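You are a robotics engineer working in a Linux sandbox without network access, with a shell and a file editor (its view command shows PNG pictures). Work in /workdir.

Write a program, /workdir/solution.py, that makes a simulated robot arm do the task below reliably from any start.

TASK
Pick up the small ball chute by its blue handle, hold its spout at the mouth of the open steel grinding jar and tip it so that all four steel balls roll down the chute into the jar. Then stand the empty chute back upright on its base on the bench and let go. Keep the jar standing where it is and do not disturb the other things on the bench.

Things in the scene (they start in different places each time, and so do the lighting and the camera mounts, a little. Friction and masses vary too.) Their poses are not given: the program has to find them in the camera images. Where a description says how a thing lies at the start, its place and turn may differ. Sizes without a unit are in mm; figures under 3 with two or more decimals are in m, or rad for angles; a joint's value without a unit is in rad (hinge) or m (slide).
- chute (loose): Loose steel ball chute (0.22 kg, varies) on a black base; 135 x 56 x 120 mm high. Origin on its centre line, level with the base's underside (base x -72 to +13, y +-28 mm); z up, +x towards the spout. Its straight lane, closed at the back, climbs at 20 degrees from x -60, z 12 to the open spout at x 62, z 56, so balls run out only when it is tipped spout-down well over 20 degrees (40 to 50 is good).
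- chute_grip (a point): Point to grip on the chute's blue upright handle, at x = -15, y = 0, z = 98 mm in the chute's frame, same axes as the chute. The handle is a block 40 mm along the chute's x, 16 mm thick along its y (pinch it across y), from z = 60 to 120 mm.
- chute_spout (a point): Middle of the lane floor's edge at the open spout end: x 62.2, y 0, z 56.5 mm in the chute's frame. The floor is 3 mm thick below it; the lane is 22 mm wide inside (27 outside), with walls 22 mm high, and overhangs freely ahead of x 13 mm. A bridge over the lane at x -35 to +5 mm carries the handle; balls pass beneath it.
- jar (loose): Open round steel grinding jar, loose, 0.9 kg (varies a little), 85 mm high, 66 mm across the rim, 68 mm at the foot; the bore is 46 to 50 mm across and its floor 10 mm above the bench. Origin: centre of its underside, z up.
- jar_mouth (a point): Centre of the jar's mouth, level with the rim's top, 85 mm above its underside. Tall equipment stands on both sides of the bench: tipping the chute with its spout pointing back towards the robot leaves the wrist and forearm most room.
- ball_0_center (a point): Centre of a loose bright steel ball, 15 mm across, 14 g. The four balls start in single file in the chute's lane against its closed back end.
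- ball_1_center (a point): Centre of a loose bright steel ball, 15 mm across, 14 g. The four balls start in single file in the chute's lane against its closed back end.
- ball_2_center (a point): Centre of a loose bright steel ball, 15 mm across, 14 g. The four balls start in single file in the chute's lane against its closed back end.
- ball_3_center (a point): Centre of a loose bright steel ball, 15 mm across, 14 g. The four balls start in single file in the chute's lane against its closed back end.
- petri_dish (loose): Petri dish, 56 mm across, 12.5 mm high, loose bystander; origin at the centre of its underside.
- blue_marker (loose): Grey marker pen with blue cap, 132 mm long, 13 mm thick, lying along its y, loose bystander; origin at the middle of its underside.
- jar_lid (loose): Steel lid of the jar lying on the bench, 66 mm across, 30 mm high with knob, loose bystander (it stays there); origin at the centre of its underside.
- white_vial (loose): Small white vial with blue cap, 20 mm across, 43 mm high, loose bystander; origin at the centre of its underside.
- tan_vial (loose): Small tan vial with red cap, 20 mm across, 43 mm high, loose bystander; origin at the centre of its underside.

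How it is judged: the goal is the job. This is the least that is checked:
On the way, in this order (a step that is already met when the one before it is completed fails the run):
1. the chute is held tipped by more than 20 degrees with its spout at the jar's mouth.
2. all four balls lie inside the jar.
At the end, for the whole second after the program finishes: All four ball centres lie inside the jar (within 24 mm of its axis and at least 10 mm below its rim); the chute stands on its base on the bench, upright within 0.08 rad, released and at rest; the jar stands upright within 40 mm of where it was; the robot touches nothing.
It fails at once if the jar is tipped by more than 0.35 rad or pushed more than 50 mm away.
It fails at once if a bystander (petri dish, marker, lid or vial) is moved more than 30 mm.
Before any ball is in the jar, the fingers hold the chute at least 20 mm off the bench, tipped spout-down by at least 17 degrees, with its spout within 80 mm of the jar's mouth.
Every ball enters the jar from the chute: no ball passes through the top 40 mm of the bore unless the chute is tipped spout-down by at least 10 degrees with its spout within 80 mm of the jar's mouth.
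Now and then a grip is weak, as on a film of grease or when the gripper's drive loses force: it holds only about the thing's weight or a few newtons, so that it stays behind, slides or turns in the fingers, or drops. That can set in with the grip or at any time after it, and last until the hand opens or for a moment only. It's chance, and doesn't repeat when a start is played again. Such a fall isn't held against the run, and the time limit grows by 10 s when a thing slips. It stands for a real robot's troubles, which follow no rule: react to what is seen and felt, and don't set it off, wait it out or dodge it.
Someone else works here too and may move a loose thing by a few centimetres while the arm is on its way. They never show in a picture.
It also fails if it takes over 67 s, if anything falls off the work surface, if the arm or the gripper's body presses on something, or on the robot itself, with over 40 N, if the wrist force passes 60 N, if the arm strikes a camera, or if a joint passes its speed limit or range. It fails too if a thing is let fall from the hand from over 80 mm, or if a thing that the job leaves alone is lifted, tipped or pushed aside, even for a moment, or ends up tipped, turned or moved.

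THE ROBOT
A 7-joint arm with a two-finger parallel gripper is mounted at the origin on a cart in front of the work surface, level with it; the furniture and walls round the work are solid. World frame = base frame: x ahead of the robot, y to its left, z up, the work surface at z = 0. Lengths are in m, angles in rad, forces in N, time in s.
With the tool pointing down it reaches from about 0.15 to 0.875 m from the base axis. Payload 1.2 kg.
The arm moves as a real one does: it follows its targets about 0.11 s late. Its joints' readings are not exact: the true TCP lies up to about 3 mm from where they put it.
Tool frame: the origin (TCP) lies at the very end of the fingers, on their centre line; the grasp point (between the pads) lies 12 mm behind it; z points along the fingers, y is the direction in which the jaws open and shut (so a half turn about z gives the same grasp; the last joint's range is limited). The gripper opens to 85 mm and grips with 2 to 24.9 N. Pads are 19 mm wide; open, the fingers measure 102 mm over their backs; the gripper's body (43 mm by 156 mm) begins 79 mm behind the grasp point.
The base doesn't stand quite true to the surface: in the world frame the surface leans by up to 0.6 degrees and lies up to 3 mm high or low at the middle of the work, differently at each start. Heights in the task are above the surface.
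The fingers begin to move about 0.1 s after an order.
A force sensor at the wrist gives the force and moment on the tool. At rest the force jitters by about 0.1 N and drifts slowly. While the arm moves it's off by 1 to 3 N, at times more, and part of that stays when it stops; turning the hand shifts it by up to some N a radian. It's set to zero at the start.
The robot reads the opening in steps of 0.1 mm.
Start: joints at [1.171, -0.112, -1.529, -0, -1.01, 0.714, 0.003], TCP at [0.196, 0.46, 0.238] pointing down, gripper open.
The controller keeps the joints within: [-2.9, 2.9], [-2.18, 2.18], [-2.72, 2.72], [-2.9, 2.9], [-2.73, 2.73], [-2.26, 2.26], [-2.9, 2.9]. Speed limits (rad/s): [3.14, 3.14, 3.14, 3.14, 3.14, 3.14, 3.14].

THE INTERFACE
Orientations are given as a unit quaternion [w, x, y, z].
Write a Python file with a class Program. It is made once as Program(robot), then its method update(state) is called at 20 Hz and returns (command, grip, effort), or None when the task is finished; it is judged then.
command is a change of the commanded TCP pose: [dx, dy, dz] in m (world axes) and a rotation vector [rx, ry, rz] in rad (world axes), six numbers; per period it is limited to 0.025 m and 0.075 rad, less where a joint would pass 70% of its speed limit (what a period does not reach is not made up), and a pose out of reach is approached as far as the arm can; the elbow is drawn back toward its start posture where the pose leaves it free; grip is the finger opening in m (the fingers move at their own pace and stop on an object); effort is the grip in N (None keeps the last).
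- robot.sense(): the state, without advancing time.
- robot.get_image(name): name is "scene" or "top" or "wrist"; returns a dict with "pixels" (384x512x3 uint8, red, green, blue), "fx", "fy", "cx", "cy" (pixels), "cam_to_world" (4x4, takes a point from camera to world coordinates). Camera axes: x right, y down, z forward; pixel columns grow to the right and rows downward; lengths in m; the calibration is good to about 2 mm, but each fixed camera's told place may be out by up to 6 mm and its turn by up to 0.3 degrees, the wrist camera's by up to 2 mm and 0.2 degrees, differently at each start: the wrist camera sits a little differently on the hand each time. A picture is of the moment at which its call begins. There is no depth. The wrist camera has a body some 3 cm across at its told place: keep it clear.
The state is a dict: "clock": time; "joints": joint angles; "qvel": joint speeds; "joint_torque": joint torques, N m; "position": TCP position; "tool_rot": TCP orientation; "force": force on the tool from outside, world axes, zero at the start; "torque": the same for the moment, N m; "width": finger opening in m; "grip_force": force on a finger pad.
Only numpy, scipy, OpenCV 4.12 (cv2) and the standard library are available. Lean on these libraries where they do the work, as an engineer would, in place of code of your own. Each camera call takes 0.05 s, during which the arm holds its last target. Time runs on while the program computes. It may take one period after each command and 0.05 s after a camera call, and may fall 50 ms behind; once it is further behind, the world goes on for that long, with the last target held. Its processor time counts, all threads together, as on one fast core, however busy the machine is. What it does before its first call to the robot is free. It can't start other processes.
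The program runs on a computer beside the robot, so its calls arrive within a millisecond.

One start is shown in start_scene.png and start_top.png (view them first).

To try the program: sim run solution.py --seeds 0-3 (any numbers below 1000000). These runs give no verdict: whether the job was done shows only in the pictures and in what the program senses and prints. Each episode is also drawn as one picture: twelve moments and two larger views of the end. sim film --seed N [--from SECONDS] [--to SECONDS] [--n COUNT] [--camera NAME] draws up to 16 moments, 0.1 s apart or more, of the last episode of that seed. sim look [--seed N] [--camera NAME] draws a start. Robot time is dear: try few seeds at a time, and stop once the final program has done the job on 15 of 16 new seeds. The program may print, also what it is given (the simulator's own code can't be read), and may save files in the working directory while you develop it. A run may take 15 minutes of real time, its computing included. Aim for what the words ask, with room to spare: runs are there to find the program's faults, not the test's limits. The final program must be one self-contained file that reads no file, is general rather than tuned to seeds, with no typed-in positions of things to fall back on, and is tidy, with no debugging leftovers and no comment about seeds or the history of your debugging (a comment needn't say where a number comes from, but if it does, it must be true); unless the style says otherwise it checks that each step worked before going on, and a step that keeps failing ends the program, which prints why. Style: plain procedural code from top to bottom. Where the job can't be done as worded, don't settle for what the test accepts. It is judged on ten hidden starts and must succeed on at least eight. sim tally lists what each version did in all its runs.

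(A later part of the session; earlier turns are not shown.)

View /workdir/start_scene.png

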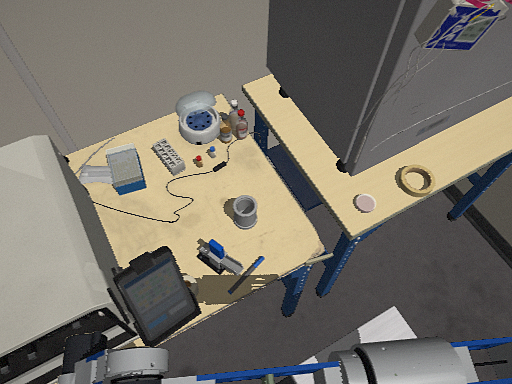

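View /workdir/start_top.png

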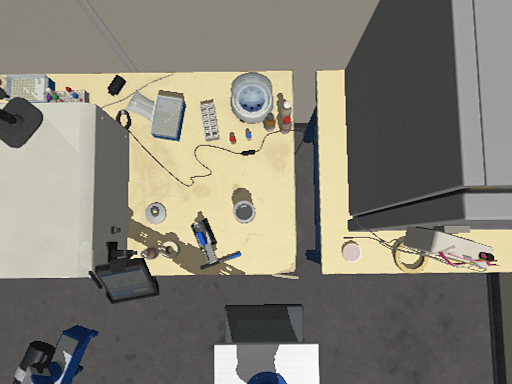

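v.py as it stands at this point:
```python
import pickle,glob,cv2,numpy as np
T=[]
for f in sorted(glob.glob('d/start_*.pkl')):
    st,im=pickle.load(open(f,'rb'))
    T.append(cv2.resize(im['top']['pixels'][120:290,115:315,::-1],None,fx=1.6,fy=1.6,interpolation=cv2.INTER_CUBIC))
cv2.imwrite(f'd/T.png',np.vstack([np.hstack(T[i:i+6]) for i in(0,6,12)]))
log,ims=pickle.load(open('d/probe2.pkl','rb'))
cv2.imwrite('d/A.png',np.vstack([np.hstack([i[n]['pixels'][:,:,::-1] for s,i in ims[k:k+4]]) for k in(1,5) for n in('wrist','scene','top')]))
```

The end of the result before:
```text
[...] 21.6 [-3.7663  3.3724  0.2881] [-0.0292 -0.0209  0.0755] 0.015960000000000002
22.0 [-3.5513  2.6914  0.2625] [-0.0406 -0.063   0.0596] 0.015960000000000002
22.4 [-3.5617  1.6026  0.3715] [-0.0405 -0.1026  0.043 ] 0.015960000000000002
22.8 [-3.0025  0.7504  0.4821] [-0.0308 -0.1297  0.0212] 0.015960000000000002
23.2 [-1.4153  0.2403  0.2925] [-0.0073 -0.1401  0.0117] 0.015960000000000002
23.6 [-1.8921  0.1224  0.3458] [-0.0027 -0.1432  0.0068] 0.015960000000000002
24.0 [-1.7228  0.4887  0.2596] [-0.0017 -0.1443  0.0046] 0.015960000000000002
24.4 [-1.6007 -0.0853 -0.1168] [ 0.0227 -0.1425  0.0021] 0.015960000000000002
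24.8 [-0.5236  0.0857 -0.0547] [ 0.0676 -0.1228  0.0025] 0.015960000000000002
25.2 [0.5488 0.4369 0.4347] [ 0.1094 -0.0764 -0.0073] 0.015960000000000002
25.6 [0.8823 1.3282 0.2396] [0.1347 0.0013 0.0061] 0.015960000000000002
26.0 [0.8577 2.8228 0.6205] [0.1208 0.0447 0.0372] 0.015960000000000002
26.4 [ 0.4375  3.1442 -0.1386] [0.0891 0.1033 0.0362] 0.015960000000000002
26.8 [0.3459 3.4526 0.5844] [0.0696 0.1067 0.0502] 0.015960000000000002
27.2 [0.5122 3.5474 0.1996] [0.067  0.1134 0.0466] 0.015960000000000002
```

```bash
cd /workdir; cat > vis.py <<'E'
"""Pour the four balls from the chute into the grinding jar, then stand the chute on the bench.

Poses are 4x4 matrices in the world frame, lengths in m, angles in rad. The job is one generator,
run_job(), that yields a command for each control period.
"""
from types import SimpleNamespace

import cv2
import numpy as np
from scipy import ndimage, optimize
from scipy.spatial.transform import Rotation

cv2.setNumThreads(1)


# ---------------------------------------------------------------- geometry

def prism(outline, half_width):
    """Corners of an (x, z) outline drawn out to both sides along y; given in mm."""
    return np.array([(x, y, z) for x, z in outline for y in (-half_width, half_width)]) / 1000


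def pose(position=(0, 0, 0), yaw=0.0, pitch=0.0, roll=0.0):
    result = np.eye(4)
    result[:3, :3] = Rotation.from_euler("ZYX", [yaw, pitch, roll]).as_matrix()
    result[:3, 3] = position
    return result


def apply(frame, points):
    return np.asarray(points) @ frame[:3, :3].T + frame[:3, 3]


def heading(frame):
    return np.arctan2(-frame[0, 1], frame[1, 1])


def wrap(angle):
    return (angle + np.pi) % (2 * np.pi) - np.pi


# The chute as convex parts in its own frame.
HANDLE = np.vstack([prism([(-35, 60), (5, 60), (5, 118), (-35, 118)], 6),
                    prism([(-33, 60), (3, 60), (3, 118), (-33, 118)], 8),
                    prism([(-33, 120), (3, 120)], 6)])
BASE = prism([(-72, 0), (13, 0), (13, 5), (-72, 5)], 28)
LANE = prism([(-62, 8), (63, 53.5), (54.7, 77), (-70, 32)], 13.5)
BRIDGE = prism([(-35, 5), (5, 5), (5, 60), (-35, 60)], 16)
CHUTE = [HANDLE, BASE, LANE, BRIDGE]
HANDLE_TOP = np.array([-0.015, 0, 0.12])
SPOUT = np.array([0.0622, 0, 0.0565])

JAR_HEIGHT = 0.085
JAR_RADIUS = 0.033
BORE_RADIUS = 0.025

# The stretch of bench that is searched: a square's centre and half its side.
BENCH_CENTRE = np.array([0.62, 0.15])
BENCH_HALF = 0.30
MAP_STEP = 0.002


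# ---------------------------------------------------------------- seeing

def project(view, points):
    local = apply(np.linalg.inv(view["cam_to_world"]), points)
    return local[..., :2] / local[..., 2:] * (view["fx"], view["fy"]) + (view["cx"], view["cy"])


def plan_view(view, image, centre, half, step, height):
    """The image laid on a level square; rows run along world x and columns along world y."""
    size = round(2 * half / step) + 1
    cells = np.float32([(0, 0), (size, 0), (size, size), (0, size)])
    corners = np.c_[centre - half + step * cells[:, ::-1], np.full(4, height)]
    warp = cv2.getPerspectiveTransform(np.float32(project(view, corners)), cells)
    return cv2.warpPerspective(image, warp, (size, size), borderMode=cv2.BORDER_REPLICATE)


def blueness(pixels):
    """From -1 (not blue) to 1 (blue)."""
    red, _, blue = cv2.split(np.float32(pixels))
    return np.clip(((blue - red) / (blue + red + 20) - 0.18) / 0.15, -1, 1)


def solidness(view):
    """From -1 (the bench's yellow, lit or shaded) to 1 (anything else)."""
    _, green, blue = cv2.split(np.float32(view["pixels"]))
    yellow = cv2.GaussianBlur((green - blue) / (green + 60), (0, 0), 0.7)
    bench = np.median(yellow[::4, ::4][green[::4, ::4] >= np.percentile(green[::4, ::4], 88)])
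    return np.clip((0.55 - yellow / max(bench, 0.02)) / 0.3, -1, 1)


def silhouette(outlines, shape):
    mask = np.zeros(shape, np.uint8)
    for outline in outlines:
        hull = cv2.convexHull(np.int32(np.clip(outline, -2000, 2000) * 16))
        cv2.fillConvexPoly(mask, hull, 255, cv2.LINE_AA, 4)
    return np.float32(mask) / 255


def rim_scores(view, centre, half, step):
    """For each place in a square, how well the edges seen match the jar's rim there (1 at best)."""
    margin = round(0.04 / step)
    flat = plan_view(view, np.float32(view["pixels"]), centre, half + margin * step, step, JAR_HEIGHT)
    pixel = np.linalg.norm(view["cam_to_world"][:3, 3] - [*centre, JAR_HEIGHT]) / view["fx"]
    flat = cv2.GaussianBlur(flat, (0, 0), 0.5 * pixel / step)
    along_x, along_y = np.gradient(flat, step / pixel, axis=(0, 1))
    edges = ((along_x + 1j * along_y) ** 2).mean(axis=2)  # squared: an edge's sign does not count
    edges /= np.sqrt(abs(edges) + 1e-6) * (np.sqrt(abs(edges)) + 12)
    x, y = np.mgrid[-margin:margin + 1, -margin:margin + 1] * step
    rings = sum(np.exp(-0.5 * ((np.hypot(x, y) - radius) / max(0.0008, 0.6 * step)) ** 2)
                for radius in (BORE_RADIUS, JAR_RADIUS))
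    kernel = rings / rings.sum() * np.exp(2j * np.arctan2(y, x))
    scores = sum(cv2.filter2D(np.float32(part(edges)), -1, np.float32(part(kernel)))
                 for part in (np.real, np.imag))
    return scores[margin:-margin, margin:-margin]


def peak(scores, centre, half, step):
    cell = np.unravel_index(scores.argmax(), scores.shape)
    return centre - half + step * np.array(cell), scores[cell]


def jar_near(view, guess, half):
    return peak(rim_scores(view, guess, half, 0.001), guess, half, 0.001)


def find_jar(views):
    """Only a rim at the jar's height falls on the same place from both fixed cameras."""
    top, scene = (rim_scores(view, BENCH_CENTRE, BENCH_HALF, MAP_STEP) for view in views)
    return peak(np.minimum(top, ndimage.maximum_filter(scene, 15)) + 0.01 * top, BENCH_CENTRE, BENCH_HALF, MAP_STEP)


def hand_mask(view, hand, width):
    """1 where the hand hides the scene from the wrist camera."""
    finger = np.array([(x, y + 500 * width, z) for x in (-12, 12)
                       for y, z in [(-1, 2), (9, 2), (30, -60), (30, -90), (-1, -90)]]) / 1000
    mask = silhouette([project(view, apply(hand, finger * (1, side, 1))) for side in (-1, 1)],
                      view["pixels"].shape[:2])
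    mask[318:] = 1
    return mask


def chute_scorer(view, near, reach):
    """A function that rates a chute pose by how well its handle and outline fill the picture."""
    corners = apply(near, np.vstack(CHUTE))
    outline = project(view, corners[:, None] + reach * np.vstack([np.eye(3), -np.eye(3)])).reshape(-1, 2)
    size = np.array(view["pixels"].shape[1::-1])
    low = np.clip(outline.min(axis=0), 0, size - 2).astype(int)
    high = np.clip(outline.max(axis=0), low + 2, size).astype(int)
    window = np.s_[low[1]:high[1], low[0]:high[0]]
    blue, solid, seen = (view[name][window].copy() for name in ("blue", "solid", "seen"))

    def masks(chute):
        outlines = np.split(project(view, apply(chute, np.vstack(CHUTE))) - low, PART_ENDS)
        return silhouette(outlines[:1], blue.shape), silhouette(outlines, blue.shape)

    handle_area, body_area = (np.vdot(mask, seen) + 1 for mask in masks(near))

    def score(chute):
        handle, body = masks(chute)
        return 0.5 * (np.vdot(handle, blue) / handle_area + np.vdot(body, solid) / body_area)

    return score

PART_ENDS = np.cumsum([len(part) for part in CHUTE])[:-1]

def refine(scorers, pose_of, steps):
    """The best pose that pose_of() gives near zero, and its score (1 at best)."""
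    def misfit(scaled):
        chute = pose_of(scaled * steps)
        return -np.mean([score(chute) for score in scorers])

    simplex = np.vstack([np.zeros(len(steps)), np.eye(len(steps))])
    fit = optimize.minimize(misfit, simplex[0], method="Nelder-Mead",
                            options=dict(initial_simplex=simplex, xatol=0.03, fatol=0.002, maxfev=150))
    return pose_of(fit.x * steps), -fit.fun


def standing(handle_xy, yaw):
    return pose([*handle_xy, 0], yaw) @ pose([-HANDLE_TOP[0], 0, 0])


def find_chute(views, centre, half):
    """The standing chute: every blue patch is tried as its handle, in every direction."""
    blue = [ndimage.uniform_filter(plan_view(view, view["blue"], centre, half, MAP_STEP, 0.11), 7)
            for view in views]
    likely = blue[0] > 0.3
    for other in blue[1:]:
        likely &= ndimage.maximum_filter(other, 15) > 0.3
    labels, count = ndimage.label(likely)
    sizes = ndimage.sum_labels(likely, labels, np.arange(1, count + 1))
    fits = [(None, 0.0)]
    for cell in ndimage.center_of_mass(likely, labels, np.argsort(-sizes)[:4] + 1):
        spot = centre - half + MAP_STEP * np.array(cell)
        scorers = [chute_scorer(view, standing(spot, 0), 0.08) for view in views]
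        yaw = max(np.arange(-np.pi, np.pi, 0.2), key=lambda a: scorers[0](standing(spot, a)))
        chute = standing(spot, yaw)
        for steps in ([0.008, 0.008, 0.15], [0.003, 0.003, 0.05]):
            start = chute
            chute, score = refine([chute_scorer(views[0], start, 0.03)],
                                  lambda d: start @ pose([d[0], d[1], 0], d[2]), steps)
        fits.append((chute, score))
    return max(fits, key=lambda fit: fit[1])

def prepare(view, hand=None, width=None):
    view["cam_to_world"] = np.asarray(view["cam_to_world"])
    view["seen"] = np.ones(view["pixels"].shape[:2], np.float32)
    if hand is not None:
        view["seen"] -= hand_mask(view, hand, width)
    view["blue"] = blueness(view["pixels"]) * view["seen"]
    view["solid"] = np.float32(solidness(view) * view["seen"])
    return view
def hand_pose(state):
    hand = pose(state["position"])
    hand[:3, :3] = Rotation.from_quat(state["tool_rot"], scalar_first=True).as_matrix()
    return hand
E
cat > dbg.py <<'E'
import numpy as np,cv2
def draw(V,view,chute=None,jar=None,k=3):
    im=cv2.resize(view['pixels'][:,:,::-1],None,fx=k,fy=k,interpolation=cv2.INTER_CUBIC)
    f=lambda p:np.int32(((V.project(view,p)+.5)*k-.5)*16)
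    if chute is not None:
        for p in V.CHUTE: cv2.polylines(im,[cv2.convexHull(f(V.apply(chute,p)))],True,(0,0,255),1,cv2.LINE_AA,4)
    if jar is not None:
        a=np.linspace(0,6.283,40)
        for r in(.025,.033): cv2.polylines(im,[f(np.c_[jar[0]+r*np.cos(a),jar[1]+r*np.sin(a),a*0+.085])],True,(0,200,0),1,cv2.LINE_AA,4)
    return im
def grid(L,n,f):
    L=L+[L[0]*0]*(-len(L)%n);cv2.imwrite(f,np.vstack([np.hstack(L[i:i+n]) for i in range(0,len(L),n)]))
E
cat > t1.py <<'E'
import pickle,glob,time,vis as V
from dbg import *
np.set_printoptions(precision=4,suppress=True)
T=[];M=[]
for f in sorted(glob.glob('d/start_*.pkl')):
    st,im=pickle.load(open(f,'rb'));t=time.process_time()
    vs=[V.prepare(im[n]) for n in('top','scene')]
    j,s=V.find_jar(vs);c,cs=V.find_chute(vs,V.BENCH_CENTRE,V.BENCH_HALF)
    print(j,round(s,2),*V.jar_near(vs[1],j,.06),c[:2,3],round(V.heading(c),2),round(cs,2),round(time.process_time()-t,2))
    T.append(draw(V,vs[0],c,j,2)[200:560,280:600]);M.append(cv2.resize(np.uint8(vs[0]['solid']*127+128),None,fx=2,fy=2)[200:560,280:600])
grid(T,6,'d/T.png');grid(M,6,'d/M.png')
log,ims=pickle.load(open('d/probe2.pkl','rb'));L=[]
vs=[V.prepare(ims[0][1][n]) for n in('top','scene')];j0,s=V.find_jar(vs);c0,cs=V.find_chute(vs,V.BENCH_CENTRE,V.BENCH_HALF)
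for st,im in ims[1:7]:
    t=time.process_time();v=V.prepare(im['wrist'],V.hand_pose(st),st['width']);j,s=V.jar_near(v,j0,.06);c,cs=V.find_chute([v],c0[:2,3],.08)
    print(j,round(s,2),*V.jar_near(V.prepare(im['scene']),j0,.06),c[:2,3],round(V.heading(c),3),round(cs,2),round(time.process_time()-t,2))
    v['pixels']=np.uint8(v['pixels']+(1-v['seen'][...,None])*30);L.append(draw(V,v,c,j,2))
grid(L,2,'d/A.png')
E
OMP_NUM_THREADS=1 python3 t1.py
```

View /workdir/d/T.png

View /workdir/d/M.png

View /workdir/d/A.png

```text
[ 0.552 -0.052] 0.61 [ 0.554 -0.053] 0.6351995 [0.4626 0.1611] -2.78 0.53 0.09
[ 0.594 -0.03 ] 0.62 [ 0.605 -0.04 ] 0.6795546 [ 0.8016 -0.1406] 0.03 0.95 0.11
[ 0.638 -0.028] 0.57 [ 0.639 -0.028] 0.59967816 [ 0.7881 -0.1384] 0.16 0.96 0.1
[0.604 0.042] 0.58 [0.616 0.054] 0.61980855 [0.5835 0.1711] -2.44 0.5 0.09
[ 0.544 -0.012] 0.6 [ 0.555 -0.016] 0.6224938 [ 0.7646 -0.1434] -3.1 0.9 0.1
[ 0.476 -0.028] 0.5 [ 0.475 -0.036] 0.6528195 [0.5483 0.1162] 1.67 0.33 0.07
[0.5   0.034] 0.56 [0.508 0.035] 0.5768653 [0.5132 0.2037] -2.01 0.44 0.09
[0.546 0.004] 0.56 [0.544 0.005] 0.6765801 [0.6066 0.1667] -0.1 0.5 0.09
[0.45  0.044] 0.59 [0.442 0.051] 0.62736535 [0.5815 0.117 ] 0.97 0.52 0.1
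[0.47  0.048] 0.57 [0.471 0.055] 0.6045755 [0.6183 0.0898] -0.35 0.49 0.09
[ 0.5   -0.028] 0.54 [ 0.508 -0.027] 0.6689595 [0.5005 0.1379] -1.33 0.23 0.08
[ 0.548 -0.014] 0.51 [ 0.561 -0.011] 0.6396136 [0.5197 0.2351] -2.71 0.4 0.07
[0.528 0.01 ] 0.57 [0.525 0.007] 0.6191528 [0.5963 0.1551] -2.72 0.5 0.09
[0.476 0.006] 0.57 [0.477 0.006] 0.6105908 [0.519  0.1047] -2.9 0.34 0.07
[ 0.51  -0.042] 0.57 [ 0.503 -0.043] 0.59493715 [0.6184 0.1162] -2.24 0.58 0.07
[0.676 0.086] 0.55 [0.67  0.084] 0.6272583 [0.538  0.0461] 2.73 0.44 0.08
[ 0.528 -0.006] 0.58 [ 0.54  -0.009] 0.5928376 [0.5697 0.1092] -1.12 0.48 0.09
[ 0.552 -0.018] 0.58 [ 0.557 -0.023] 0.6880741 [ 0.7713 -0.1352] -3.05 0.91 0.1
Traceback (most recent call last):
  File "/workdir/t1.py", line 16, in <module>
    print(j,round(s,2),*V.jar_near(V.prepare(im['scene']),j0,.06),c[:2,3],round(V.heading(c),3),round(cs,2),round(time.process_time()-t,2))
                                                                  ~^^^^^^
TypeError: 'NoneType' object is not subscriptable
```

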